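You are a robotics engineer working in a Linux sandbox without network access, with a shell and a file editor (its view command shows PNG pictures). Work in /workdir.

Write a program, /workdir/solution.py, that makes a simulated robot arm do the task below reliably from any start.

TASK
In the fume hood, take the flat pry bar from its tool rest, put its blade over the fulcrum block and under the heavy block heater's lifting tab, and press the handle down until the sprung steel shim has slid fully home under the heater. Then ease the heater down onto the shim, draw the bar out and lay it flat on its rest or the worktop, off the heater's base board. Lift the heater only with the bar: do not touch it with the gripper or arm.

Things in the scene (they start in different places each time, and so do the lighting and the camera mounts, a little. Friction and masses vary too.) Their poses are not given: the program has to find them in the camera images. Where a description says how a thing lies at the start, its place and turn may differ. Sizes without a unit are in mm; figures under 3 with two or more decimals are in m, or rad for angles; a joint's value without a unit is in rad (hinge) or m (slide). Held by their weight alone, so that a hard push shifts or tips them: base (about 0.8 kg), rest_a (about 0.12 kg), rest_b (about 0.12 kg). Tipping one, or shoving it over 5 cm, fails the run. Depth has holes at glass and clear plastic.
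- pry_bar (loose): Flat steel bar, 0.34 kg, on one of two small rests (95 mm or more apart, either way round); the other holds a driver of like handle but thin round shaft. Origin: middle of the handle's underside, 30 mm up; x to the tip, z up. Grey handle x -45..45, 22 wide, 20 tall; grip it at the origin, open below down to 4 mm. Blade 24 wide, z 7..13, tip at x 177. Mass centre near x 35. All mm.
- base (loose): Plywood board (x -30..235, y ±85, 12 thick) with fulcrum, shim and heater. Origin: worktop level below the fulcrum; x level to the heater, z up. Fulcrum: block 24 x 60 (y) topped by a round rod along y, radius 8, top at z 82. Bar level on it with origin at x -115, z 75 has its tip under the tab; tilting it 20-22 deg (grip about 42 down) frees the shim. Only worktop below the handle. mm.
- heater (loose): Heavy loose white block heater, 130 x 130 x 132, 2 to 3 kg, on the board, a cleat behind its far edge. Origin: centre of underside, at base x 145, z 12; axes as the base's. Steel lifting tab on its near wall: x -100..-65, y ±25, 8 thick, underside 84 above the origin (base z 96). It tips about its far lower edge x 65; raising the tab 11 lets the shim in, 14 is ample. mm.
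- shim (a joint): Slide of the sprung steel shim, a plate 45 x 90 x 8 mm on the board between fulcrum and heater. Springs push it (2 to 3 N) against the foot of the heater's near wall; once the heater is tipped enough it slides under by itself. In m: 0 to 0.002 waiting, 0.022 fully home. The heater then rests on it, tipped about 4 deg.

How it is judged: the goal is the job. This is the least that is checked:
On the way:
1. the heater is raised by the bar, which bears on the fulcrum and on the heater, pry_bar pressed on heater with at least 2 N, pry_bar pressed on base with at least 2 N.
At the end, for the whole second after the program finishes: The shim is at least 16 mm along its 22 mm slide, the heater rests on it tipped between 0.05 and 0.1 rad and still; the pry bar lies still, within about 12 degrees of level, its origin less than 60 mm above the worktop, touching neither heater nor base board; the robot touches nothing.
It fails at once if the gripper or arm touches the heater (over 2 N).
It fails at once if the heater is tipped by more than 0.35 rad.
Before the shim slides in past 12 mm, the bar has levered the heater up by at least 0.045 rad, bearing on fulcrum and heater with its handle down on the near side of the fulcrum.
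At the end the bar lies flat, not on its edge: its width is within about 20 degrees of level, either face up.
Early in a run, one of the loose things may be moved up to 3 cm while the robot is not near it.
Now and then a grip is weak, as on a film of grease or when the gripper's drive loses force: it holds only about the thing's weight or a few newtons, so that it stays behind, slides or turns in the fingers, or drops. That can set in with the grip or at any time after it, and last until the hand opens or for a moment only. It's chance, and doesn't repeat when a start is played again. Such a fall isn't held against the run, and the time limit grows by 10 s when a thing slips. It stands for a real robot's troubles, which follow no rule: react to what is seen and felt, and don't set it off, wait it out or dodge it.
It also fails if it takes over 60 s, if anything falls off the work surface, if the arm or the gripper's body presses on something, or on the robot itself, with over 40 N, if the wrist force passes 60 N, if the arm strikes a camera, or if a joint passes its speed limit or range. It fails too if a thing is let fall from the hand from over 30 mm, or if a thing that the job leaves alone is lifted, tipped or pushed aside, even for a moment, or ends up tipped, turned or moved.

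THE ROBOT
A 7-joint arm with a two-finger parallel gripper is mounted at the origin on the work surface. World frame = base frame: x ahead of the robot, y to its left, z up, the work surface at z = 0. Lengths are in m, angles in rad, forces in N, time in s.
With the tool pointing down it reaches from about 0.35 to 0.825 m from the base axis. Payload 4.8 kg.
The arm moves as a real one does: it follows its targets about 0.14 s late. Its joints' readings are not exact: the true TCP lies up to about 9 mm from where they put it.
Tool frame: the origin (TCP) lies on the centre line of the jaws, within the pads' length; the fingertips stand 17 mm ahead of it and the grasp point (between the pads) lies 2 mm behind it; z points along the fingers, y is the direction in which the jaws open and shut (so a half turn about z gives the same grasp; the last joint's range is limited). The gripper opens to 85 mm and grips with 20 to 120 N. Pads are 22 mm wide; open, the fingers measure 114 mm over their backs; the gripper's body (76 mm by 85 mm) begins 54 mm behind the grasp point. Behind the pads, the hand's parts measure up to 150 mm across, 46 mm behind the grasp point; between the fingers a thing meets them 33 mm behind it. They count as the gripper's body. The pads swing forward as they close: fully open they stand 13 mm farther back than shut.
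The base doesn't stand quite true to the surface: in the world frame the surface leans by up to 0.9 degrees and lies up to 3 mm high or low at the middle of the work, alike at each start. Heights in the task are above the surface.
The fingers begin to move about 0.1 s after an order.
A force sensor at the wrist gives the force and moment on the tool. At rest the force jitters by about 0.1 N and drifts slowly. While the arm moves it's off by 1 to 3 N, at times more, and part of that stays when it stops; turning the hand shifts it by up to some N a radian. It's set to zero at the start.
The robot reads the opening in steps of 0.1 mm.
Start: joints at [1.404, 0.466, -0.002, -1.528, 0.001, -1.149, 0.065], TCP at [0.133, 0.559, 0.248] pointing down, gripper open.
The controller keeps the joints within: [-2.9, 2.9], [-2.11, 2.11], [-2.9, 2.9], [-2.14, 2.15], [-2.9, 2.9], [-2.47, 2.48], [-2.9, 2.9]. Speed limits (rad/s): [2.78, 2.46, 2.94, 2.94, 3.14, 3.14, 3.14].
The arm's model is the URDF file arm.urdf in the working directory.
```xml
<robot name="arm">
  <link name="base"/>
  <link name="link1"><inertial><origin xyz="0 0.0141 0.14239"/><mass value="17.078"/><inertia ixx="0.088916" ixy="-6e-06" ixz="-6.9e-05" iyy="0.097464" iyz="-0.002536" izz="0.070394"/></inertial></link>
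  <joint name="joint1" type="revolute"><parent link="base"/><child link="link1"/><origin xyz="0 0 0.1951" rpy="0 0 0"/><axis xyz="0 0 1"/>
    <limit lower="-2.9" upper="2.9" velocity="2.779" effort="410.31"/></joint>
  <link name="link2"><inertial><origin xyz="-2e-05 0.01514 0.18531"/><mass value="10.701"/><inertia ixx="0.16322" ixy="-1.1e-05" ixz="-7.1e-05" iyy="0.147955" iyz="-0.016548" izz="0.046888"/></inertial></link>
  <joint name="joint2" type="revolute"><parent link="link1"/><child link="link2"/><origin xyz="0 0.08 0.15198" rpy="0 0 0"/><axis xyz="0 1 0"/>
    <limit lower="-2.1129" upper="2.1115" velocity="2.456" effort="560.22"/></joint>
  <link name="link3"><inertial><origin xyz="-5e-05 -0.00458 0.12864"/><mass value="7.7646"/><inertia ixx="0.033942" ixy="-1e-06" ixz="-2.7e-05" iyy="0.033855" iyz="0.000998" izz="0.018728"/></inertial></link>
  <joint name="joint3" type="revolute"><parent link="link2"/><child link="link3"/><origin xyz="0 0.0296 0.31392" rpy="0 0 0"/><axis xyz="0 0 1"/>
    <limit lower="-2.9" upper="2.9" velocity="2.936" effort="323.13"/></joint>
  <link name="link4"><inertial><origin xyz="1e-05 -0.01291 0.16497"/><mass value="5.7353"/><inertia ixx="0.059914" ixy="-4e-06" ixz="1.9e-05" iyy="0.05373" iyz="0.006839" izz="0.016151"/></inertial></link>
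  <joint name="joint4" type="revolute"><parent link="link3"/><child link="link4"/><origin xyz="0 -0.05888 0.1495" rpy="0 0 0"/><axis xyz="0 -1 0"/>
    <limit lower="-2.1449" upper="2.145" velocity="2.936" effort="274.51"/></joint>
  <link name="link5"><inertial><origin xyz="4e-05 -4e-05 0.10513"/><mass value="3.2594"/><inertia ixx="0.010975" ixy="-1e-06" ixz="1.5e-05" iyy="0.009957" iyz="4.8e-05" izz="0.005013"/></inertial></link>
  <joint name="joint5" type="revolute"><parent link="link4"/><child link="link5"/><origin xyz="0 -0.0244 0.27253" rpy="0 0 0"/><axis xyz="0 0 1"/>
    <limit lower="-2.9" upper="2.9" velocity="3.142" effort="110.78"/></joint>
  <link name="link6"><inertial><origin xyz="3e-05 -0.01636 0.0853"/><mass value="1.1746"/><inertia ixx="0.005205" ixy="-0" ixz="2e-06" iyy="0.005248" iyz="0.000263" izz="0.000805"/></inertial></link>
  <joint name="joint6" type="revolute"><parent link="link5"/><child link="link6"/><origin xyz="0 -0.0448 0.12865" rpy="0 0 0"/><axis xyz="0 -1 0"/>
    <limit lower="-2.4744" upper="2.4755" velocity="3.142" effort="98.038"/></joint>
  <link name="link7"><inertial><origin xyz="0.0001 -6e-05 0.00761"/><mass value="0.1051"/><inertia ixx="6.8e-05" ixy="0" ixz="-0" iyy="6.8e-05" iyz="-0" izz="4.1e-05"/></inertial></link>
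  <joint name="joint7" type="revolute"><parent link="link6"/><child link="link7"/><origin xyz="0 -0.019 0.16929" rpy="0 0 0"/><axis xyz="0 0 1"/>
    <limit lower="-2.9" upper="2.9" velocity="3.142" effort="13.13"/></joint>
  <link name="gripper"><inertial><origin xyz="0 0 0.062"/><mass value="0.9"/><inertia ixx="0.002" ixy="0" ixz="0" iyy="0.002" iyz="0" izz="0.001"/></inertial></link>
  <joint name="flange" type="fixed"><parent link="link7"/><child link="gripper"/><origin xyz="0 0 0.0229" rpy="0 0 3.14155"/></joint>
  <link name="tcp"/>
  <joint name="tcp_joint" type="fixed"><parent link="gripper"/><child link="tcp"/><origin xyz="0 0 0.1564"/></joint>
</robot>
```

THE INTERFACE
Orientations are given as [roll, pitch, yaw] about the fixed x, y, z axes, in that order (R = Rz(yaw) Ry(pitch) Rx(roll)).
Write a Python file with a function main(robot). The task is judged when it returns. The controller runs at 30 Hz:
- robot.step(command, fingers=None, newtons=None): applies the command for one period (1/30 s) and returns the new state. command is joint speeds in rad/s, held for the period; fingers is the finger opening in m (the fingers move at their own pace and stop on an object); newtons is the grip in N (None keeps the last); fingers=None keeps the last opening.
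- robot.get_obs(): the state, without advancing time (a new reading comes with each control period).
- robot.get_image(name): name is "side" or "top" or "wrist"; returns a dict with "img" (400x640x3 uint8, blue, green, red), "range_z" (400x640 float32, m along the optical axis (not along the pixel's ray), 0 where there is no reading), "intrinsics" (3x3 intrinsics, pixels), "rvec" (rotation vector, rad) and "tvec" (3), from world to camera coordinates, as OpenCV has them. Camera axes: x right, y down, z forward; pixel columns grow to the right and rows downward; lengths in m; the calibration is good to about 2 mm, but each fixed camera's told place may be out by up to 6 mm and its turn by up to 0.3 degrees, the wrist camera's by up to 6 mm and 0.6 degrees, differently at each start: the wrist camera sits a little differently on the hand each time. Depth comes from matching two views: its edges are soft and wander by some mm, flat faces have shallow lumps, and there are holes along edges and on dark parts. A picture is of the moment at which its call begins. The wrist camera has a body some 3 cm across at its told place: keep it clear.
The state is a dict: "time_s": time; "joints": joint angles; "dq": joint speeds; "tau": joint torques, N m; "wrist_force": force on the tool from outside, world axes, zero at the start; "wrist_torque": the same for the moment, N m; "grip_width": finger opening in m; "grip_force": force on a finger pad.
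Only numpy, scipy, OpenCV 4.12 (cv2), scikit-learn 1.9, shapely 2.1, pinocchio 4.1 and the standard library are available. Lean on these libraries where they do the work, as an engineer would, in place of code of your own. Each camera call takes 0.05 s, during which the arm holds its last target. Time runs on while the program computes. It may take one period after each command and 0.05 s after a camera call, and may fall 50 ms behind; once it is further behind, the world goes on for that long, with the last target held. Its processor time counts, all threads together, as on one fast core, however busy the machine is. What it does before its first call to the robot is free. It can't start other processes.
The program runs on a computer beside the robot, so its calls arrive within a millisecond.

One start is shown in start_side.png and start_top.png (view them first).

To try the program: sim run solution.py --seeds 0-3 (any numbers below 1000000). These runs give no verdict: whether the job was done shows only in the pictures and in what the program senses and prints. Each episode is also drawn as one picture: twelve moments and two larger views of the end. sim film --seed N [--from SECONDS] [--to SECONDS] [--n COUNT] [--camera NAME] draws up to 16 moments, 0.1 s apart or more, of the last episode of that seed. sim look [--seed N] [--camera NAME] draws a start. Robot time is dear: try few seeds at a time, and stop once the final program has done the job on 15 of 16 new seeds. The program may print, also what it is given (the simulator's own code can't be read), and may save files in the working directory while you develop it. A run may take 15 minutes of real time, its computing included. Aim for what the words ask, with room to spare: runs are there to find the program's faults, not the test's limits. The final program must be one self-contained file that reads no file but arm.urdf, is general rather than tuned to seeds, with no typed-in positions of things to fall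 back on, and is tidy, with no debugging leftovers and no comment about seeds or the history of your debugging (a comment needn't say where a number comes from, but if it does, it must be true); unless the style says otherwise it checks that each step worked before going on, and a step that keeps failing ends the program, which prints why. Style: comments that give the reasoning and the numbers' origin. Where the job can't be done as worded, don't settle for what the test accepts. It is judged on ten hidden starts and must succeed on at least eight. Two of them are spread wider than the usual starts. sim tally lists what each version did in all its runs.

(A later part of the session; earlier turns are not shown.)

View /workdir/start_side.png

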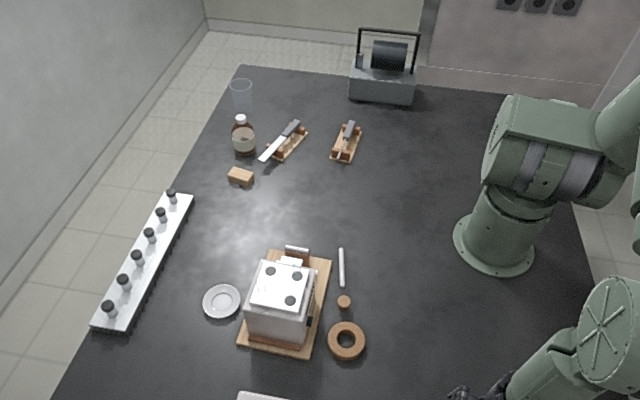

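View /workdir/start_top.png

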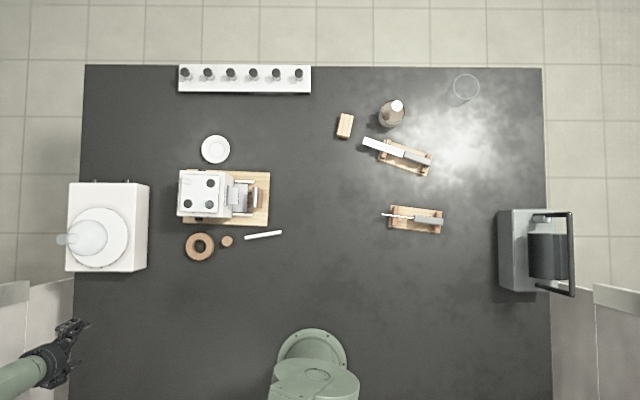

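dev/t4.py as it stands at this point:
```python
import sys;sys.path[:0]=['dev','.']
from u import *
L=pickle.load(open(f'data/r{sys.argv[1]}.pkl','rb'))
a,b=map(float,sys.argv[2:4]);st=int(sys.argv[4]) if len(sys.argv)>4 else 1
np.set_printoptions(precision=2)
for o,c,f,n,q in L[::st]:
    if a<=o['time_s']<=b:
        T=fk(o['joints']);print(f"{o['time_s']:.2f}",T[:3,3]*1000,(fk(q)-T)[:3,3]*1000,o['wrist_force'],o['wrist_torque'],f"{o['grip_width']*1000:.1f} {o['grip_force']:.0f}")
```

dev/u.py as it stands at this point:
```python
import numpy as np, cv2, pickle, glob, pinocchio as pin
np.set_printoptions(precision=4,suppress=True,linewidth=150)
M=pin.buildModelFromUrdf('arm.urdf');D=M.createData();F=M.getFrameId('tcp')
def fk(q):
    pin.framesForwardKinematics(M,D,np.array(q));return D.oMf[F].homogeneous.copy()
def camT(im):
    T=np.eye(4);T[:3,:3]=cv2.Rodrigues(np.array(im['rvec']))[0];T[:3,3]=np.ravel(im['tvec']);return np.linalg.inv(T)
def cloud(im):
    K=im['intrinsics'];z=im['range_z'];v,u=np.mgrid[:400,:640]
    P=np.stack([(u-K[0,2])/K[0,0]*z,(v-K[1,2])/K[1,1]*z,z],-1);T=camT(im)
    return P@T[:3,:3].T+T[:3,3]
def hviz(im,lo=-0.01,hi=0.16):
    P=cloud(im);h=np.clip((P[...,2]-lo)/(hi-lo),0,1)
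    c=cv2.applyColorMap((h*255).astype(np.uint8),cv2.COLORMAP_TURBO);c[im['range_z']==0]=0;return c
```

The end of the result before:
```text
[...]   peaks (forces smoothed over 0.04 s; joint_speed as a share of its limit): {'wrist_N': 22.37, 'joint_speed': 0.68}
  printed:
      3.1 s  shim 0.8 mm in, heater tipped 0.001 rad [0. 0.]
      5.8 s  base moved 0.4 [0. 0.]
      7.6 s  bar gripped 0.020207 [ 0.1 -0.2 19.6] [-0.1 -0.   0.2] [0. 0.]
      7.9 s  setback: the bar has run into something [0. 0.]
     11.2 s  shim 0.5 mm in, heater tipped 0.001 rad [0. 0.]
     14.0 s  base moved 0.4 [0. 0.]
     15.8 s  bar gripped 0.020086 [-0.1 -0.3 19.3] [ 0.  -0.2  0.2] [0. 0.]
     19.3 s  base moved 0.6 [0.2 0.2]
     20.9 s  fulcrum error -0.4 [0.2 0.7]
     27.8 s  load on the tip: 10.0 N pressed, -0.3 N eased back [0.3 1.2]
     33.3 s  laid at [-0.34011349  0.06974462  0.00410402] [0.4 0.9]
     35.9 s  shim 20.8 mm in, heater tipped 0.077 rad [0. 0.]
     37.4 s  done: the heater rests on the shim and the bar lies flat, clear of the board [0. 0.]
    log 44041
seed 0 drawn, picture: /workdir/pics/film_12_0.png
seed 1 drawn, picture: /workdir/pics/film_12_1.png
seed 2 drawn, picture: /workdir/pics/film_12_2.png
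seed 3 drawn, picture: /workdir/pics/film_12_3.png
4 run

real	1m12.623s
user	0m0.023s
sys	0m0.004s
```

```bash
cd /workdir; python dev/t4.py 44069 6.3 8.2; echo; python dev/t4.py 44050 20.1 21.1; echo; python dev/t4.py 44050 26.9 28; echo;  python dev/t4.py 44121 21 23.4
```

```text
6.32 [ 604.66 -269.64   51.46] [ 0.36  0.02 -4.5 ] [ 0.23 -0.13 -0.21] [ 0.01 -0.01 -0.01] 50.0 0
6.35 [ 604.61 -269.55   49.68] [ 0.39 -0.07 -3.41] [ 0.04  0.94 -0.39] [ 0.02 -0.01 -0.01] 50.0 0
6.38 [ 604.56 -269.6    48.26] [ 0.42 -0.01 -2.44] [-0.17  0.2  -0.72] [ 0.01 -0.01  0.  ] 50.0 0
6.42 [ 604.54 -269.74   47.18] [ 0.44  0.13 -1.61] [-0.06  0.12 -0.37] [-0.   -0.01  0.01] 50.0 0
6.45 [ 604.58 -269.83   46.43] [ 0.39  0.22 -0.96] [0.02 0.02 0.05] [-0.   -0.01  0.  ] 50.0 0
6.48 [ 604.7  -269.83   45.96] [ 0.28  0.22 -0.5 ] [-0.23  0.23 -0.18] [ 0.01 -0.02  0.01] 50.0 0
6.52 [ 604.85 -269.84   45.74] [ 0.13  0.23 -0.28] [-0.33 -0.25 -0.1 ] [-0.   -0.02  0.  ] 50.0 0
6.55 [ 604.96 -269.85   45.57] [ 0.01  0.23 -0.12] [-0.05 -0.06 -0.22] [ 0.   -0.01  0.  ] 50.0 0
6.58 [ 605.04 -269.85   45.45] [-0.06  0.23  0.  ] [-0.06 -0.17 -0.18] [ 0.   -0.02 -0.01] 50.0 0
6.62 [ 605.1  -269.84   45.37] [-0.12  0.23  0.08] [-0.37 -0.19 -0.27] [ 0.   -0.01  0.  ] 50.0 0
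6.65 [ 605.12 -269.84   45.32] [-0.14  0.23  0.14] [-0.28 -0.05 -0.23] [ 0.   -0.02 -0.  ] 50.0 0
6.68 [ 605.15 -269.83   45.29] [-0.18  0.22  0.17] [-0.3   0.09 -0.14] [-0.   -0.01 -0.  ] 50.0 0
6.72 [ 605.16 -269.85   45.28] [-0.19  0.24  0.17] [-0.09  0.09 -0.11] [ 0.01 -0.02  0.01] 50.0 0
6.75 [ 605.17 -269.86   45.29] [-0.19  0.25  0.17] [-0.11  0.08 -0.07] [ 0.01 -0.02  0.  ] 50.0 0
6.78 [ 605.18 -269.86   45.29] [-0.2   0.25  0.17] [-0.16 -0.09 -0.09] [-0.   -0.01 -0.  ] 50.0 0
6.82 [ 605.16 -269.87   45.29] [-0.19  0.26  0.17] [-0.02  0.11 -0.15] [-0.01 -0.01 -0.  ] 46.5 0
6.85 [ 605.16 -269.87   45.27] [-0.18  0.25  0.19] [-0.07 -0.07 -0.09] [-0.   -0.01  0.  ] 41.7 0
6.88 [ 605.15 -269.87   45.27] [-0.18  0.25  0.19] [-0.06  0.02 -0.12] [ 0.01 -0.02  0.01] 36.8 0
6.92 [ 605.15 -269.85   45.27] [-0.18  0.24  0.18] [-0.1   0.04 -0.01] [-0.   -0.01 -0.  ] 31.7 0
6.95 [ 605.13 -269.86   45.27] [-0.16  0.25  0.19] [-0.15  0.05 -0.27] [ 0.01 -0.01  0.  ] 26.7 0
6.98 [ 605.08 -269.89   45.27] [-0.11  0.27  0.19] [-6.67  0.26  8.68] [0.25 0.21 0.08] 21.8 6
7.02 [ 605.27 -269.95   45.46] [-0.29  0.33 -0.  ] [-0.32  3.23 32.8 ] [0.68 0.11 0.04] 20.1 81
7.05 [ 605.29 -269.95   45.49] [-0.31  0.34 -0.03] [-0.19  4.22 29.46] [0.86 0.07 0.02] 20.1 80
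7.08 [ 605.27 -269.97   45.49] [-0.3   0.35 -0.03] [ 0.06  5.23 29.48] [ 1.04 -0.01  0.03] 20.1 80
7.12 [ 605.25 -269.97   45.47] [-0.28  0.36 -0.02] [ 0.19  5.07 29.58] [ 1.03 -0.02  0.03] 20.1 80
7.15 [ 605.27 -269.95   45.48] [-0.3   0.34 -0.02] [ 0.    4.91 29.64] [0.97 0.01 0.03] 20.1 80
7.18 [ 605.27 -269.95   45.48] [-0.29  0.34 -0.02] [-0.02  4.89 29.61] [ 0.98 -0.    0.03] 20.1 80
7.27 [ 605.27 -269.95   45.47] [-0.29  0.33  0.13] [ 0.07  4.96 29.62] [ 0.99 -0.    0.03] 20.1 80
7.30 [ 605.27 -269.97   45.48] [-0.28  0.35  0.89] [ 0.1   4.96 29.58] [ 0.99 -0.    0.03] 20.1 80
7.33 [ 605.26 -269.96   45.48] [-0.24  0.31  2.5 ] [ 0.08  4.96 29.52] [ 0.99 -0.    0.03] 20.1 80
7.37 [ 605.27 -269.95   45.5 ] [-0.21  0.27  4.72] [ 0.18  4.26 24.68] [ 0.85 -0.05  0.03] 20.1 80
7.40 [ 605.27 -269.95   45.58] [-0.17  0.24  7.11] [0.38 1.37 7.3 ] [ 0.27 -0.11  0.05] 20.1 78
7.43 [ 605.34 -270.     45.81] [-0.07  0.05 -0.23] [-0.72 -0.13 -3.3 ] [-0.01  0.05  0.01] 20.1 78
7.47 [ 605.63 -270.12   46.33] [-0.36  0.17 -0.75] [ 0.09  0.09 -3.01] [-0.07 -0.06  0.  ] 20.1 78
7.50 [ 605.82 -270.21   46.67] [-0.19  0.09 -0.33] [-0.17 -0.08 -3.06] [-0.11 -0.04  0.01] 20.1 78
7.53 [ 605.94 -270.21   46.73] [-0.31  0.09 -0.4 ] [-0.08 -0.11 -3.07] [-0.08 -0.05 -0.  ] 20.1 78
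7.57 [ 605.98 -270.14   46.6 ] [-0.35  0.02 -0.27] [-0.46  0.12 -3.47] [-0.07 -0.02 -0.  ] 20.1 78
7.60 [ 606.02 -270.13   46.52] [-0.4   0.01 -0.19] [-0.21  0.03 -3.19] [-0.08 -0.04 -0.  ] 20.1 78
7.63 [ 606.04 -270.13   46.45] [-0.41  0.01 -0.12] [-0.29 -0.01 -3.53] [-0.09 -0.04  0.  ] 20.1 78
7.67 [ 606.06 -270.17   46.43] [-0.43  0.05 -0.09] [-0.21  0.04 -3.41] [-0.08 -0.03  0.  ] 20.1 78
7.70 [ 606.03 -270.24   46.41] [-0.4   0.12 -0.08] [-0.23  0.1  -3.55] [-0.07 -0.04  0.  ] 20.1 78
7.73 [ 606.01 -270.28   46.41] [-0.38  0.16 -0.08] [-0.29 -0.11 -3.56] [-0.08 -0.03  0.  ] 20.1 78
7.87 [ 605.6 -270.2   46.2] [ 0.02  0.09 -0.14] [-0.45 -0.06 -3.36] [-0.08 -0.03 -0.  ] 20.1 78
7.90 [ 605.36 -270.13   46.09] [ 0.24 -0.08  0.12] [-0.55 -0.26 -3.51] [-0.08 -0.02  0.  ] 20.1 78
7.93 [ 605.17 -270.11   45.99] [ 0.44 -0.1   0.21] [-0.27 -0.24 -3.41] [-0.07 -0.03 -0.01] 20.1 78
7.97 [ 605.05 -270.14   45.96] [ 0.55 -0.06  0.25] [-0.21 -0.32 -3.14] [-0.08 -0.01 -0.01] 20.1 78
8.00 [ 605.09 -270.14   45.94] [ 0.52 -0.06  0.26] [ 0.11 -0.14 -2.98] [-0.05 -0.03 -0.  ] 20.1 78
8.03 [ 605.11 -270.15   45.93] [ 0.49 -0.06  0.28] [-0.16 -0.18 -3.03] [-0.07 -0.01  0.01] 20.1 78
8.07 [ 605.23 -270.11   45.99] [ 0.37 -0.09  0.22] [-0.04  0.08  0.3 ] [-0.01 -0.02  0.01] 23.6 0
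8.10 [ 605.32 -270.12   46.1 ] [ 0.28 -0.09  0.1 ] [ 0.12 -0.09  0.48] [ 0.01 -0.01  0.  ] 28.4 0
8.13 [ 605.43 -270.15   46.29] [ 0.17 -0.05 -0.09] [-0.01 -0.    0.43] [-0.   -0.02 -0.01] 33.4 0
8.17 [ 605.49 -270.21   46.48] [ 0.11  0.01 -0.27] [ 0.04 -0.25  0.19] [ 0.02 -0.01  0.  ] 38.4 0
8.20 [ 605.57 -270.27   46.67] [ 0.03  0.07 -0.47] [ 0.07 -0.07  0.32] [-0.   -0.01 -0.  ] 43.3 0

20.10 [492.06  85.91  66.09] [ 5.37 -0.32  6.33] [-0.13 -2.47  8.75] [ 0.84 -0.25 -0.08] 20.1 80
20.13 [492.05  85.9   66.08] [ 5.38 -0.31  6.33] [-0.07 -1.97  8.87] [ 0.92 -0.25 -0.08] 20.1 80
20.17 [492.06  85.9   66.09] [ 5.37 -0.31  6.33] [-0.06 -1.71  8.95] [ 0.98 -0.25 -0.08] 20.1 80
20.20 [492.07  85.89  66.1 ] [ 5.36 -0.31  6.32] [ 0.04 -1.64  8.93] [ 1.   -0.26 -0.06] 20.1 80
20.28 [492.07  85.89  66.09] [ 5.36 -0.33  6.44] [-0.13 -1.48  9.01] [ 1.04 -0.26 -0.07] 20.1 80
20.32 [492.06  85.9   66.09] [ 5.37 -0.48  7.17] [ 0.03 -1.01  9.12] [ 1.12 -0.27 -0.06] 20.1 80
20.40 [491.83  85.84  66.17] [ 5.61 -0.71  8.72] [-0.56 -0.63  7.25] [ 0.98 -0.17 -0.  ] 20.1 80
20.43 [491.65  85.74  66.4 ] [ 5.82 -0.97 11.04] [ 0.41 -1.    7.03] [ 0.9  -0.29 -0.1 ] 20.1 80
20.47 [491.44  85.46  66.89] [ 6.09 -0.97 13.86] [-0.61 -0.65  6.45] [ 0.96 -0.16  0.04] 20.1 80
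20.50 [491.11  84.74  67.93] [ 6.53 -0.33 16.57] [-1.16 -0.81  5.18] [ 0.91 -0.13  0.03] 20.1 80
20.53 [490.8   83.54  69.85] [ 6.99  1.03 18.41] [-0.96 -0.95  4.19] [ 0.75 -0.11  0.01] 20.1 80
20.57 [490.68  82.14  72.81] [ 7.27  2.8  18.82] [-0.73 -0.57  1.98] [ 0.51 -0.08  0.01] 20.1 80
20.65 [492.14  80.82  82.82] [ 5.96  4.54 11.43] [-0.27 -1.4  -2.67] [-0.28  0.04  0.  ] 20.1 79
20.68 [493.62  82.21  86.18] [4.58 3.49 9.74] [ 1.03 -0.67 -3.16] [-0.18 -0.06  0.01] 20.1 79
20.72 [494.47  84.36  88.61] [ 0.08 -1.29 -0.29] [ 0.34  0.03 -3.4 ] [-0.06 -0.09 -0.01] 20.1 79
20.75 [494.85  86.66  90.05] [-1.23 -4.46 -3.87] [-1.45  1.57 -1.68] [ 0.03  0.03 -0.01] 20.1 79
20.78 [495.05  88.7   89.62] [-0.2  -2.04  0.43] [ 1.34  4.56 -1.53] [ 0.41 -0.27 -0.  ] 20.1 79
20.82 [494.32  88.93  88.3 ] [ 0.53 -2.27  1.76] [ 0.5  -0.46 -0.82] [ 0.19 -0.22 -0.04] 20.1 79
20.85 [493.8   88.71  87.34] [ 1.05 -2.04  2.71] [-0.17  1.23  2.  ] [ 0.65 -0.12  0.  ] 20.1 79
20.88 [493.48  88.    86.73] [ 1.37 -1.34  3.32] [-0.85  0.6   2.52] [ 0.72 -0.03  0.05] 20.1 80
20.92 [493.34  87.35  86.55] [ 1.51 -0.68  3.51] [-1.41  0.39  2.1 ] [ 0.72 -0.03  0.05] 20.1 80
20.95 [493.4   86.84  86.71] [ 1.45 -0.18  3.34] [-1.22 -0.27  2.42] [ 0.54 -0.01  0.07] 20.1 80
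20.98 [493.54  86.87  86.99] [ 1.31 -0.21  3.07] [-1.88 -0.67  1.49] [0.31 0.12 0.07] 20.1 80
21.02 [494.01  86.95  87.35] [ 0.84 -0.29  2.71] [-0.97 -0.01  0.21] [0.25 0.02 0.06] 20.1 79
21.10 [494.82  86.84  88.36] [ 0.04 -0.18  1.67] [-0.17  0.4  -2.81] [-0.02  0.    0.01] 20.1 79

26.92 [495.19  60.44  36.17] [-0.18 -0.6  -0.1 ] [-0.32 -0.25  0.6 ] [-0.27  0.04  0.01] 50.0 0
26.95 [495.21  60.45  36.18] [-0.2  -0.61 -0.11] [-0.39 -0.35  0.63] [-0.27  0.03  0.01] 50.0 0
26.98 [495.2   60.45  36.18] [-0.19 -0.62 -0.11] [-0.39 -0.28  0.48] [-0.28  0.04  0.01] 46.5 0
27.02 [495.21  60.45  36.18] [-0.2  -0.61 -0.11] [-0.24 -0.29  0.67] [-0.28  0.03  0.01] 41.7 0
27.05 [495.2   60.44  36.17] [-0.19 -0.6  -0.1 ] [-0.4  -0.23  0.57] [-0.28  0.04  0.01] 36.8 0
27.08 [495.21  60.45  36.18] [-0.2  -0.61 -0.11] [-0.37 -0.28  0.56] [-0.28  0.04  0.01] 31.7 0
27.12 [495.2   60.46  36.18] [-0.19 -0.62 -0.11] [-0.29 -0.17  0.41] [-0.28  0.04  0.01] 26.7 0
27.15 [495.26  60.44  36.2 ] [-0.25 -0.61 -0.13] [ 1.93 -3.74  2.14] [-0.43  0.56  0.16] 21.8 6
27.18 [495.35  60.45  36.25] [-0.34 -0.61 -0.18] [ 3.48 -1.34 16.38] [ 0.76 -0.86 -0.27] 20.1 80
27.22 [495.33  60.44  36.24] [-0.32 -0.6  -0.17] [ 2.53 -0.61 14.79] [ 0.77 -0.63 -0.21] 20.1 80
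27.25 [495.33  60.44  36.24] [-0.32 -0.61 -0.17] [ 2.46 -0.68 15.04] [ 0.8  -0.59 -0.2 ] 20.1 80
27.28 [495.32  60.45  36.24] [-0.31 -0.61 -0.17] [ 2.32 -0.62 15.14] [ 0.79 -0.59 -0.19] 20.1 80
27.32 [495.33  60.44  36.24] [-0.32 -0.6  -0.17] [ 2.33 -0.64 15.11] [ 0.78 -0.59 -0.19] 20.1 80
27.35 [495.32  60.44  36.24] [-0.31 -0.6  -0.17] [ 2.43 -0.77 15.09] [ 0.78 -0.6  -0.19] 20.1 80
27.43 [495.34  60.44  36.24] [-0.33 -0.62 -0.1 ] [ 2.43 -0.64 15.14] [ 0.78 -0.59 -0.2 ] 20.1 80
27.47 [495.32  60.44  36.24] [-0.33 -0.78  0.27] [ 2.35 -0.66 15.15] [ 0.78 -0.58 -0.2 ] 20.1 80
27.50 [495.33  60.44  36.24] [-0.35 -1.08  1.03] [ 2.4  -1.44 15.6 ] [ 0.68 -0.58 -0.2 ] 20.1 80
27.53 [495.3   60.59  36.23] [-0.34 -1.65  2.11] [ 1.32 -7.44 17.62] [-0.16 -0.4  -0.17] 20.1 80
27.62 [494.75  61.31  36.3 ] [ 0.17 -2.83  3.23] [ 1.52 -5.15 14.04] [ 0.02 -0.51 -0.11] 20.1 80
27.65 [494.44  61.67  36.44] [ 0.46 -3.59  4.17] [-0.02 -3.63  6.03] [-0.21 -0.18 -0.05] 20.1 79
27.68 [494.11  62.05  36.66] [ 0.78 -4.25  4.72] [-0.52 -1.56 -0.3 ] [-0.23 -0.02 -0.02] 20.1 78
27.72 [493.61  62.12  36.94] [ 0.49 -0.07 -0.28] [ 0.36 -0.69  0.18] [-0.08 -0.13 -0.15] 20.1 78
27.75 [493.06  61.94  37.29] [ 1.05  0.11 -0.63] [-0.54 -1.86  1.08] [-0.14 -0.04 -0.12] 20.1 78
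27.78 [493.    62.08  37.66] [ 0.05 -0.14 -0.37] [-1.16 -1.3   1.  ] [-0.18  0.04  0.02] 20.1 78
27.82 [493.09  62.    37.78] [-0.03 -0.06 -0.48] [-0.14 -2.15  0.85] [-0.2  -0.06 -0.08] 20.1 78
27.85 [493.06  62.08  37.76] [ 0.   -0.13 -0.46] [-0.9  -1.    0.32] [-0.14  0.   -0.03] 20.1 78
27.88 [493.07  62.05  37.76] [-0.01 -0.11 -0.47] [-0.71 -1.21  0.23] [-0.14 -0.   -0.02] 20.1 78
27.92 [493.07  62.05  37.77] [-0.02 -0.11 -0.47] [-0.56 -1.24  0.57] [-0.13 -0.01 -0.02] 20.1 78
27.95 [493.07  62.06  37.77] [-0.02 -0.12 -0.47] [-0.6  -1.33  0.45] [-0.15 -0.01 -0.02] 20.1 78
27.98 [493.08  62.06  37.77] [-0.02 -0.12 -0.47] [-0.77 -1.3   0.39] [-0.15 -0.01 -0.02] 20.1 78

21.02 [ 440.95 -282.73   95.47] [ -1.19   2.36 -12.08] [ 0.53  0.52 -2.72] [-0.08 -0.02 -0.  ] 20.1 78
21.06 [ 441.39 -282.84   94.51] [ -1.68   2.5  -14.1 ] [ 0.24  0.01 -2.51] [-0.07 -0.04 -0.  ] 20.1 78
21.09 [ 441.83 -282.82   93.04] [ -2.19   2.51 -15.85] [ 0.62  0.03 -2.69] [-0.07 -0.04 -0.01] 20.1 78
21.12 [ 442.17 -282.74   91.01] [ -2.58   2.48 -17.22] [ 0.45  0.6  -2.43] [-0.1  -0.03 -0.  ] 20.1 78
21.16 [ 442.39 -282.47   88.35] [ -2.87   2.24 -18.12] [ 1.17  0.89 -3.03] [-0.07 -0.05 -0.02] 20.1 78
21.19 [ 442.44 -282.13   85.12] [ -2.99   1.94 -18.55] [ 0.61  0.8  -3.44] [-0.06 -0.05 -0.01] 20.1 78
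21.23 [ 442.25 -281.8    81.39] [ -2.86   1.66 -18.52] [-0.01  0.33 -3.64] [-0.06 -0.05 -0.  ] 20.1 78
21.26 [ 441.86 -281.53   77.26] [ -2.53   1.43 -18.11] [ 0.23  1.32 -3.35] [-0.06 -0.05 -0.  ] 20.1 78
21.29 [ 441.33 -281.28   72.86] [ -2.07   1.22 -17.36] [ 1.05  1.07 -3.32] [-0.07 -0.03 -0.  ] 20.1 78
21.32 [ 440.69 -281.02   68.27] [ -1.5    1.   -16.33] [ 0.38  0.29 -3.55] [-0.08 -0.03 -0.01] 20.1 78
21.36 [ 440.06 -280.76   63.65] [ -0.93   0.77 -15.11] [ 0.35  0.19 -3.57] [-0.07 -0.03 -0.  ] 20.1 78
21.39 [ 439.47 -280.48   59.08] [ -0.39   0.53 -13.76] [-0.05  0.43 -3.45] [-0.06 -0.03 -0.01] 20.1 78
21.43 [ 438.92 -280.23   54.69] [  0.1    0.32 -12.35] [ 0.48  0.41 -3.48] [-0.07 -0.03  0.  ] 20.1 78
21.46 [ 438.48 -280.01   50.57] [  0.49   0.12 -10.94] [ 0.05  0.9  -3.21] [-0.07 -0.03 -0.  ] 20.1 78
21.49 [ 438.14 -279.82   46.76] [ 0.79 -0.04 -9.53] [ 0.15  0.52 -4.28] [-0.07 -0.03 -0.01] 20.1 78
21.52 [ 437.9  -279.69   43.33] [ 0.99 -0.14 -8.2 ] [ 0.13  0.6  -3.9 ] [-0.08 -0.04 -0.02] 20.1 78
21.56 [ 437.77 -279.61   40.3 ] [ 1.09 -0.21 -6.93] [ 0.31  0.15 -3.71] [-0.07 -0.04 -0.01] 20.1 78
21.59 [ 437.74 -279.56   37.69] [ 1.1  -0.24 -5.74] [ 0.29  0.32 -3.83] [-0.08 -0.05 -0.01] 20.1 78
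21.62 [ 437.8  -279.57   35.5 ] [ 1.02 -0.22 -4.64] [-0.02 -0.05 -4.16] [-0.08 -0.04  0.  ] 20.1 78
21.66 [ 437.91 -279.6    33.7 ] [ 0.89 -0.18 -3.63] [ 0.36  0.77 -3.43] [-0.08 -0.04 -0.  ] 20.1 78
21.69 [ 438.06 -279.66   32.28] [ 0.74 -0.11 -2.72] [ 0.37  0.7  -3.27] [-0.07 -0.04 -0.  ] 20.1 78
21.73 [ 438.26 -279.72   31.24] [ 0.53 -0.05 -1.95] [ 0.37  0.19 -3.01] [-0.08 -0.03 -0.01] 20.1 78
21.76 [ 438.48 -279.79   30.51] [ 0.31  0.02 -1.34] [ 0.6   0.64 -3.48] [-0.08 -0.04 -0.02] 20.1 78
21.79 [ 438.72 -279.85   30.08] [ 0.07  0.08 -0.93] [ 0.88  0.93 -3.59] [-0.08 -0.04 -0.02] 20.1 78
21.82 [ 438.98 -279.88   29.9 ] [-0.2   0.12 -1.01] [ 0.69  0.87 -2.94] [-0.07 -0.04 -0.01] 20.1 78
21.86 [ 439.19 -279.91   29.79] [-0.41  0.15 -1.17] [ 0.48  0.89 -3.  ] [-0.08 -0.03 -0.01] 20.1 78
21.89 [ 439.36 -279.91   29.69] [-0.59  0.15 -1.34] [ 0.34  0.54 -3.06] [-0.07 -0.05 -0.01] 20.1 78
21.93 [ 439.51 -279.89   29.59] [-0.75  0.13 -1.5 ] [ 0.25  0.53 -3.3 ] [-0.08 -0.03 -0.01] 20.1 78
21.96 [ 439.67 -279.88   29.49] [-0.91  0.13 -1.67] [ 0.26  0.63 -3.36] [-0.07 -0.04 -0.  ] 20.1 78
21.99 [ 439.82 -279.84   29.38] [-1.06  0.09 -1.83] [ 0.24  0.48 -3.31] [-0.08 -0.03 -0.  ] 20.1 78
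22.02 [ 439.92 -279.79   29.26] [-1.17  0.05 -1.97] [ 0.31  0.55 -3.44] [-0.09 -0.03 -0.  ] 20.1 78
22.06 [ 440.05 -279.72   29.13] [-1.3  -0.03 -2.11] [ 0.52  0.53 -3.42] [-0.07 -0.03 -0.01] 20.1 78
22.09 [ 440.16 -279.67   29.02] [-1.42 -0.07 -2.26] [ 0.57  0.73 -3.28] [-0.07 -0.03 -0.  ] 20.1 78
22.12 [ 440.25 -279.61   28.88] [-1.51 -0.12 -2.39] [ 0.51  0.63 -3.57] [-0.08 -0.03  0.  ] 20.1 78
22.16 [ 440.37 -279.58   28.77] [-1.64 -0.16 -2.54] [ 0.54  0.68 -3.39] [-0.08 -0.03 -0.  ] 20.1 78
22.19 [ 440.47 -279.53   28.64] [-1.74 -0.2  -2.68] [ 0.47  0.7  -3.26] [-0.08 -0.04 -0.  ] 20.1 78
22.23 [ 440.53 -279.49   28.45] [-1.81 -0.23 -2.76] [ 0.7   0.44 -3.24] [-0.08 -0.04  0.  ] 20.1 78
22.26 [ 440.55 -279.44   28.17] [-1.83 -0.29 -2.74] [ 0.85  0.64 -3.1 ] [-0.08 -0.04 -0.01] 20.1 78
22.29 [ 440.53 -279.36   27.83] [-1.81 -0.36 -2.67] [ 0.75  0.76 -3.06] [-0.05 -0.06 -0.01] 20.1 78
22.32 [ 440.39 -279.43   27.43] [-1.68 -0.29 -2.54] [ 0.63  0.65 -3.32] [-0.07 -0.04 -0.01] 20.1 78
22.36 [ 440.19 -279.59   27.02] [-1.48 -0.13 -2.39] [ 0.41  0.45 -3.18] [-0.08 -0.03 -0.01] 20.1 78
22.39 [ 439.99 -279.74   26.58] [-1.29  0.02 -2.22] [ 0.58  0.68 -3.06] [-0.09 -0.03 -0.01] 20.1 78
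22.43 [ 439.81 -279.78   26.11] [-1.11  0.07 -2.02] [ 0.56  0.4  -3.31] [-0.08 -0.04 -0.01] 20.1 78
22.46 [ 439.64 -279.78   25.64] [-0.95  0.07 -1.81] [ 0.66  0.34 -3.29] [-0.08 -0.04 -0.01] 20.1 78
22.49 [ 439.51 -279.76   25.19] [-0.82  0.05 -1.63] [ 0.37  0.38 -2.84] [-0.07 -0.04 -0.  ] 20.1 78
22.52 [ 439.39 -279.76   24.78] [-0.71  0.06 -1.49] [ 0.34  0.42 -2.9 ] [-0.07 -0.04 -0.  ] 20.1 78
22.56 [ 439.3  -279.77   24.4 ] [-0.63  0.07 -1.38] [ 0.63  0.62 -3.01] [-0.07 -0.04 -0.01] 20.1 78
22.59 [ 439.25 -279.78   24.08] [-0.57  0.09 -1.32] [ 0.56  0.99 -2.74] [-0.07 -0.03 -0.  ] 20.1 78
22.62 [ 439.22 -279.81   23.79] [-0.55  0.12 -1.3 ] [ 0.1   0.69 -2.94] [-0.08 -0.03 -0.  ] 20.1 78
22.66 [ 439.2  -279.84   23.55] [-0.54  0.15 -1.32] [ 0.39  0.63 -2.98] [-0.06 -0.04 -0.  ] 20.1 78
22.69 [ 439.22 -279.88   23.32] [-0.56  0.19 -1.36] [ 0.56  0.57 -2.96] [-0.08 -0.03 -0.  ] 20.1 78
22.73 [ 439.24 -279.91   23.11] [-0.59  0.23 -1.42] [ 0.64  0.64 -3.1 ] [-0.07 -0.03 -0.01] 20.1 78
22.76 [ 439.27 -279.95   22.91] [-0.62  0.26 -1.49] [ 0.59  0.63 -2.93] [-0.08 -0.04 -0.01] 20.1 78
22.79 [ 439.29 -279.96   22.71] [-0.64  0.29 -1.55] [ 0.62  0.75 -3.  ] [-0.07 -0.04 -0.01] 20.1 78
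22.82 [ 439.32 -279.99   22.5 ] [-0.68  0.32 -1.6 ] [ 0.74  0.66 -3.02] [-0.08 -0.05 -0.01] 20.1 78
22.86 [ 439.32 -280.01   22.28] [-0.69  0.34 -1.65] [ 0.83  0.89 -2.87] [-0.07 -0.04 -0.01] 20.1 78
22.89 [ 439.35 -280.03   22.05] [-0.72  0.36 -1.69] [ 0.88  0.99 -3.08] [-0.08 -0.04 -0.01] 20.1 78
22.93 [ 439.35 -280.03   21.79] [-0.72  0.36 -1.7 ] [ 0.76  0.92 -2.95] [-0.08 -0.04 -0.  ] 20.1 78
22.96 [ 439.35 -280.03   21.53] [-0.73  0.37 -1.7 ] [ 0.67  1.01 -2.81] [-0.07 -0.05 -0.01] 20.1 78
22.99 [ 439.33 -280.03   21.26] [-0.71  0.37 -1.7 ] [ 0.68  0.84 -2.93] [-0.08 -0.05 -0.  ] 20.1 78
23.02 [ 439.31 -280.03   20.97] [-0.7   0.37 -1.68] [ 0.39  0.93 -3.03] [-0.07 -0.05 -0.01] 20.1 78
23.06 [ 439.29 -280.03   20.68] [-0.68  0.37 -1.66] [ 0.26  1.07 -2.98] [-0.07 -0.03  0.  ] 20.1 78
23.09 [ 439.26 -280.02   20.38] [-0.66  0.37 -1.63] [ 0.27  1.31 -3.22] [-0.07 -0.03  0.  ] 20.1 78
23.12 [ 439.25 -280.02   20.1 ] [ 0.01 -0.    0.28] [ 0.25  0.83 -3.26] [-0.07 -0.05 -0.01] 20.1 78
23.16 [ 439.2  -280.     19.82] [ 0.06 -0.02  0.56] [ 0.56  0.62 -3.27] [-0.07 -0.04 -0.01] 20.1 78
23.19 [ 439.13 -279.96   19.68] [ 0.13 -0.06  0.71] [ 0.4   0.98 -3.3 ] [-0.06 -0.02 -0.01] 20.1 78
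23.23 [ 439.16 -280.     19.67] [ 0.1  -0.03  0.71] [ 0.83  0.76 -3.01] [-0.08 -0.05 -0.  ] 20.1 78
23.26 [ 439.15 -280.04   19.65] [0.11 0.01 0.73] [ 0.58  0.88 -3.21] [-0.07 -0.03 -0.  ] 20.1 78
23.29 [ 439.15 -280.09   19.66] [0.11 0.06 0.72] [0.67 0.7  0.45] [ 0.   -0.03 -0.01] 23.7 0
23.32 [ 439.14 -280.12   19.66] [0.12 0.1  0.73] [0.28 0.83 0.23] [ 0.02 -0.01 -0.  ] 28.4 0
23.36 [ 439.13 -280.16   19.67] [0.13 0.14 0.71] [0.52 0.85 0.46] [ 0.02 -0.02 -0.  ] 33.4 0
23.39 [ 439.12 -280.16   19.66] [0.14 0.13 0.72] [0.52 0.72 0.33] [ 0.01 -0.02 -0.01] 38.4 0
```

```bash
cd /workdir; cat > dev/t5.py <<'E'
import sys;sys.path[:0]=['dev','.']
from u import *
L=pickle.load(open(f'data/r{sys.argv[1]}.pkl','rb'))
a,b=map(float,sys.argv[2:4]);st=int(sys.argv[4]) if len(sys.argv)>4 else 1
np.set_printoptions(precision=1,linewidth=200)
for o,c,f,n,q in L[::st]:
    if a<=o['time_s']<=b:
        print(f"{o['time_s']:.2f}",'err',(q-o['joints'])*1000,'dq',(o['dq']*1000).round(0),'tau',o['tau'][:4],(fk(q)-fk(o['joints']))[:3,3]*1000,o['wrist_force'])
E
python dev/t5.py 44050 14.4 20.8 3
```

```text
14.42 err [-0.5  1.5  0.5 -0.3 -0.3 -0.3  0.8] dq [-0. -1.  7. -1. -6. -3. 11.] tau [ 13.4 -88.7   3.5  43.3] [-0.6 -0.3 -0.9] [-0.3  0.1 -3.3]
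14.52 err [-0.5  1.5  0.2 -0.3 -0.  -0.2  0.2] dq [ 0. -1.  1.  0. -0. -1.  3.] tau [ 11.7 -86.1   4.3  43.9] [-0.6 -0.3 -0.8] [-0.4 -0.  -3.4]
14.62 err [-1.2  1.3  0.9 -0.6 -0.2  0.1  0.1] dq [ 1. -0. -1. -0. -1. -0.  2.] tau [ 10.3 -83.5   4.6  44.5] [-0.6 -0.3 -0.9] [-0.4 -0.1 -3.4]
14.72 err [-6.3  0.1  4.6 -2.6  1.6  2.4 -3.2] dq [ 0.  0. 14. -0. -1.  0.  1.] tau [ -7.7 -87.    9.1  41.8] [-0.6 -0.5 -1.3] [-0.4 -0.5 -3.4]
14.87 err [-13.7  -1.6   5.8  -6.2   7.3   6.9 -10.5] dq [-42.   1.  40.   0.   0.  -1. -66.] tau [-31.9 -99.7   3.7  28.8] [-0.6 -2.4 -1.8] [-0.5  0.2 -3.7]
14.97 err [-20.8  -3.7  10.2 -11.1  16.7  13.3 -17.2] dq [-106.   -1.   55.   -1.   -1.   22. -105.] tau [ -39.  -118.5    8.7    9.7] [-1.2 -1.5 -2.9] [-1.6  0.3 -3.1]
15.12 err [-18.5  -4.   10.3 -14.5  16.1  10.6 -19.1] dq [-132.  -24.   71.  -58.   96.   51. -101.] tau [ -18.4 -118.2    3.5   -8.4] [-4.2 -1.1 -3.4] [-0.3  0.5 -3. ]
15.22 err [-27.   -3.5  16.2 -14.   22.6  13.2 -28.5] dq [-164.  -31.   94.  -89.  134.   85. -186.] tau [ -39.  -114.1   11.9   -4.8] [-2.8 -0.3 -4.2] [-0.2 -0.  -3.3]
15.37 err [-23.8  -0.9  14.   -9.   19.8  10.8 -28.1] dq [-173.  -23.  104.  -65.  115.   60. -156.] tau [ -15.3 -103.2    2.4    1.3] [-1.1 -0.1 -3.7] [-0.5 -0.1 -3.7]
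15.47 err [-34.3  -1.4  20.4 -11.2  28.8  12.3 -38.9] dq [-213.  -16.  122.  -62.  190.   93. -264.] tau [ -43.3 -107.8   13.7   -5.3] [-1.3  0.2 -4.5] [-0.5  0.2 -3.2]
15.62 err [-28.5  -1.2  16.4  -8.5  24.    8.8 -35.3] dq [-215.  -14.  124.  -63.  144.   54. -209.] tau [ -11.9 -109.8    1.6   -0.1] [-0.8 -0.1 -3.2] [ 0.7  0.3 -2.2]
15.72 err [-39.3  -0.8  22.9 -10.6  34.   10.2 -46.4] dq [-248.  -14.  138.  -58.  224.   71. -327.] tau [ -44.9 -108.5   14.8   -6.2] [-0.9  0.4 -4.1] [-0.6 -0.9  5.2]
15.87 err [-30.8   1.1  17.9  -7.9  27.3   7.2 -39.4] dq [-232.   -8.  139.  -56.  181.   45. -233.] tau [  -9.  -101.1    2.8   -1.6] [-0.9  0.4 -3.6] [-1.3  2.8  4. ]
15.97 err [-40.4   2.4  23.1  -9.4  36.5   7.4 -49.9] dq [-262.   -0.  145.  -55.  239.   56. -353.] tau [-43.8 -99.2  14.6  -6.3] [-1.2  0.5 -4.6] [-1.  -1.5  3.6]
16.12 err [-29.6   4.4  16.8  -6.3  27.7   4.6 -39.8] dq [-233.   -1.  131.  -47.  188.   29. -240.] tau [ -6.7 -84.2   3.1  -1.1] [-1.1  0.6 -4.1] [-1.4  1.1  3. ]
16.22 err [-36.7   7.1  20.4  -6.9  35.3   4.1 -47.5] dq [-245.    3.  131.  -42.  232.   33. -349.] tau [-39.1 -63.5  14.5  -4.3] [-1.5  0.9 -5.3] [-2.2 -3.3  0.6]
16.37 err [-24.8  10.4  13.7  -3.9  25.3   2.1 -35.3] dq [-202.    7.  111.  -34.  171.   13. -222.] tau [ -6.1 -32.3   4.6   1. ] [-2.   0.9 -5.9] [-2.7 -0.4 -3.4]
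16.47 err [-28.8  11.9  15.3  -4.1  29.9   1.  -40. ] dq [-198.   39.  104.  -24.  214.   18. -295.] tau [-33.2 -22.4  13.3  -2.1] [-2.3  1.  -6.3] [-1.7 -2.1 -3.9]
16.62 err [-17.6   7.7   8.7  -2.9  18.8  -0.4 -27.8] dq [-152.   51.   77.  -17.  132.   -0. -180.] tau [ -7.7 -49.4   5.1  -2.9] [-1.9  0.5 -4. ] [-0.3 -0.8  0.8]
16.72 err [-17.9   6.4   8.5  -2.9  20.9  -1.1 -28.7] dq [-133.   41.   60.  -11.  161.   -1. -220.] tau [-24.7 -46.5  11.4  -5.6] [-1.6  0.8 -3.1] [ 0.7 -1.3  3.7]
16.87 err [ -8.4   3.7   3.4  -1.5  11.4  -2.1 -16.6] dq [ -82.   28.   38.   -9.   84.    0. -118.] tau [ -9.6 -50.5   7.4  -4.9] [-1.5  0.6 -1.6] [ 0.3 -2.3  5.9]
16.97 err [ -5.4   3.4   1.   -0.6  10.8  -3.3 -13.9] dq [ -56.   18.   15.   -2.   92.    0. -126.] tau [-17.7 -44.7   9.3  -4.9] [-1.4  0.8 -1.2] [-0.3 -3.6  6.1]
17.12 err [ 1.2  2.1 -2.5  0.5  3.8 -4.4 -4.1] dq [-11.  11.   0.   0.  34.   0. -43.] tau [-13.9 -46.7   6.5  -2.8] [-1.7  0.6 -0.6] [-1.  -3.1  7. ]
17.22 err [ 4.   2.  -5.9  1.7  4.3 -5.6 -3.2] dq [ -1.   7.   1.  -0.  17.   0. -26.] tau [ -4.2 -44.2  -5.8   1. ] [-1.6  0.3 -0.2] [-0.4 -9.3  5.7]
17.37 err [ 6.3  2.  -8.4  2.8  2.7 -6.7 -1.8] dq [  0.   4. -13.   1.  29.  -0. -17.] tau [ 11.6 -43.  -15.7   6. ] [-1.5 -0.1  0. ] [-0.4 -4.6  7.8]
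17.47 err [ 8.6  2.4 -9.8  3.9  2.5 -7.7 -1.9] dq [  1.   5. -23.  -1.  19.  -1. -20.] tau [ 24.7 -40.4 -18.7   9.8] [-1.4  0.3  0.1] [-0.8 -3.3  7.7]
17.62 err [ 9.4  2.2 -8.6  4.9  1.9 -8.8 -1.4] dq [ 15.   6. -23.   1.  15.  -1. -10.] tau [ 22.6 -42.3 -15.1  14.5] [-1.1  1.4  0.5] [-0.5 -3.2  7.2]
17.72 err [ 9.3  2.1 -8.4  5.6  1.7 -9.4 -1.4] dq [ 18.   6. -23.   0.  19.  -1. -13.] tau [ 24.  -41.1 -17.5  18.1] [-0.8  1.5  0.7] [-0.1 -3.2  7.7]
17.82 err [ 7.7  1.6 -6.1  5.6  0.1 -8.4 -0.7] dq [ 11.   5. -16.   1.   9.  -6.  -7.] tau [ 21.1 -43.  -13.7  19.6] [-0.2  1.5  0.8] [ 1.1 -3.9  8.1]
17.97 err [10.5  1.7 -8.6  6.8 -0.2 -9.   0.2] dq [ 16.   1. -18.  -1.   6.  -2.  -1.] tau [ 24.8 -41.1 -16.7  22.4] [0.1 1.5 1.1] [ 1.9 -4.3  8.3]
18.07 err [ 16.2   1.3 -12.5   8.6  -3.1  -9.5   5.5] dq [ 35.   0. -35.  -1.  -1.  -6.   1.] tau [ 32.4 -41.7 -19.1  26.6] [0.5 1.5 1.6] [ 2.6 -4.2  8.4]
18.22 err [ 17.9   0.5 -12.1  10.8  -8.6  -9.7  10.4] dq [ 79.  -1. -66.   1.   1.  -2.  47.] tau [ 22.3 -46.6 -11.6  35.7] [1.7 1.3 2.3] [ 2.8 -8.6  7.7]
18.32 err [ 24.8  -0.8 -16.   13.4 -17.  -10.   18.2] dq [ 88.   1. -64.   3.  -2.  -9.  87.] tau [ 38.3 -53.7 -15.9  41.9] [2.7 0.6 3.3] [  1.2 -11.4   7.1]
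18.47 err [ 23.4  -2.3 -14.6  12.8 -18.8  -9.4  17.8] dq [135.   2. -88.  33. -80.  -3. 104.] tau [ 17.1 -67.1 -10.7  35.8] [3.1 0.3 4. ] [ 1.7 -9.7  9.8]
18.57 err [ 30.5  -3.9 -19.1  13.8 -24.4 -10.   26.5] dq [130.   2. -87.  20. -72.  -7. 153.] tau [ 39.1 -77.2 -17.2  37.7] [3.2 0.1 5. ] [  0.1 -10.1   7.1]
18.72 err [ 26.3  -5.3 -16.4  13.1 -22.2  -9.9  21.9] dq [ 169.   -0. -109.   34. -108.   -7.  144.] tau [ 12.4 -92.2 -10.7  35.6] [3.8 0.  5.8] [ 2.6 -7.7 10.2]
18.82 err [ 32.8  -6.7 -20.3  14.2 -27.9 -10.5  30.9] dq [ 149.   -1.  -90.   24. -110.  -20.  186.] tau [  37.5 -101.2  -18.5   37.9] [ 4.1 -0.2  6.9] [ 1.7 -6.3  9.4]
18.97 err [ 26.5  -7.6 -16.4  13.4 -23.3 -10.3  23.3] dq [ 178.   -3. -111.   35. -123.   -9.  160.] tau [  10.1 -109.3  -10.8   36.1] [4.7 0.1 7.4] [ 2.7 -7.9  9.3]
19.07 err [ 31.5  -7.7 -19.1  14.4 -27.8 -11.3  30.2] dq [ 147.   -9.  -89.   26. -117.  -18.  189.] tau [  36.1 -106.3  -16.9   38.4] [4.7 0.1 7.9] [ 1.6 -9.3  9.1]
19.22 err [ 24.2  -6.9 -14.5  13.2 -21.8 -10.6  21.7] dq [ 161.   -8.  -99.   31. -122.  -16.  148.] tau [  11.1 -102.1  -10.    36.6] [4.7 0.4 7.2] [ 1.4 -9.4  9.2]
19.32 err [ 26.6  -6.6 -16.2  13.9 -25.1 -10.7  26.2] dq [128.  -3. -68.  21. -95. -23. 161.] tau [  30.4 -103.   -18.2   39.6] [ 4.9 -0.   7.5] [ 0.1 -6.3  7.1]
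19.47 err [ 18.9  -6.6 -12.2  12.7 -19.2  -9.6  17.6] dq [122.  -1. -70.  26. -90. -16. 111.] tau [  10.4 -105.3  -14.4   38.1] [ 5.3 -0.3  7.1] [-0.  -4.6  7.5]
19.57 err [ 18.7  -6.6 -12.1  12.7 -20.   -9.6  18.5] dq [ 83.  -1. -47.  15. -71. -12. 111.] tau [  24.4 -105.5  -18.6   39.4] [ 5.3 -0.5  7.2] [ 0.1 -4.5  7.8]
19.72 err [ 12.3  -6.6  -8.4  11.3 -14.6  -8.6  10.9] dq [ 63.  -0. -36.  15. -51.  -7.  63.] tau [  14.5 -105.8  -15.8   38.3] [ 5.3 -0.4  6.7] [-0.3 -4.6  8.3]
19.82 err [  9.7  -6.7  -6.7  10.7 -12.9  -8.2   8.4] dq [ 31.  -1. -16.   5. -29.  -5.  44.] tau [  20.  -106.2  -17.    38.9] [ 5.3 -0.4  6.5] [-0.4 -4.9  8.2]
19.97 err [  7.   -6.9  -5.2  10.2 -10.5  -7.8   4.9] dq [ 3. -0.  0.  0. -7. -0. 11.] tau [  20.8 -107.4  -17.7   38.8] [ 5.3 -0.4  6.3] [-0.  -4.4  8.4]
20.07 err [  6.7  -7.   -4.8  10.  -10.5  -7.6   4.5] dq [ 0. -0.  1.  1. -1.  1.  4.] tau [  20.3 -108.1  -16.7   38.5] [ 5.4 -0.3  6.3] [ 0.  -2.9  8.5]
20.17 err [  6.6  -7.   -4.8  10.  -10.4  -7.6   4.3] dq [-0.  0.  1. -0. -1.  0.  2.] tau [  19.3 -108.6  -15.7   38.3] [ 5.4 -0.3  6.3] [-0.1 -1.7  8.9]
20.32 err [ 17.   -6.7 -10.9  12.3 -19.3  -9.5  16.7] dq [-0. -1.  0.  1. -2.  1.  9.] tau [  25.7 -108.6  -17.1   38.8] [ 5.4 -0.5  7.2] [ 0.  -1.   9.1]
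20.47 err [ 97.1  -0.2 -58.   32.9 -83.7 -27.7 105.5] dq [ 226.    0. -137.   50. -228.  -70.  405.] tau [121.7 -90.9 -51.8  52.7] [ 6.1 -1.  13.9] [-0.6 -0.7  6.4]
20.57 err [ 164.2   19.3  -92.5   57.2 -131.2  -55.   168.5] dq [ 882.   20. -540.  227. -820. -274. 1125.] tau [169.4  -0.3 -63.5  70.5] [ 7.3  2.8 18.8] [-0.7 -0.6  2. ]
20.72 err [-4.   0.8  2.7  1.1 -3.9 -2.4  1.3] dq [ 718.  128. -351.  233. -456. -242.  762.] tau [-49.5 -21.9   1.4  34.3] [ 0.1 -1.3 -0.3] [ 0.3  0.  -3.4]
```

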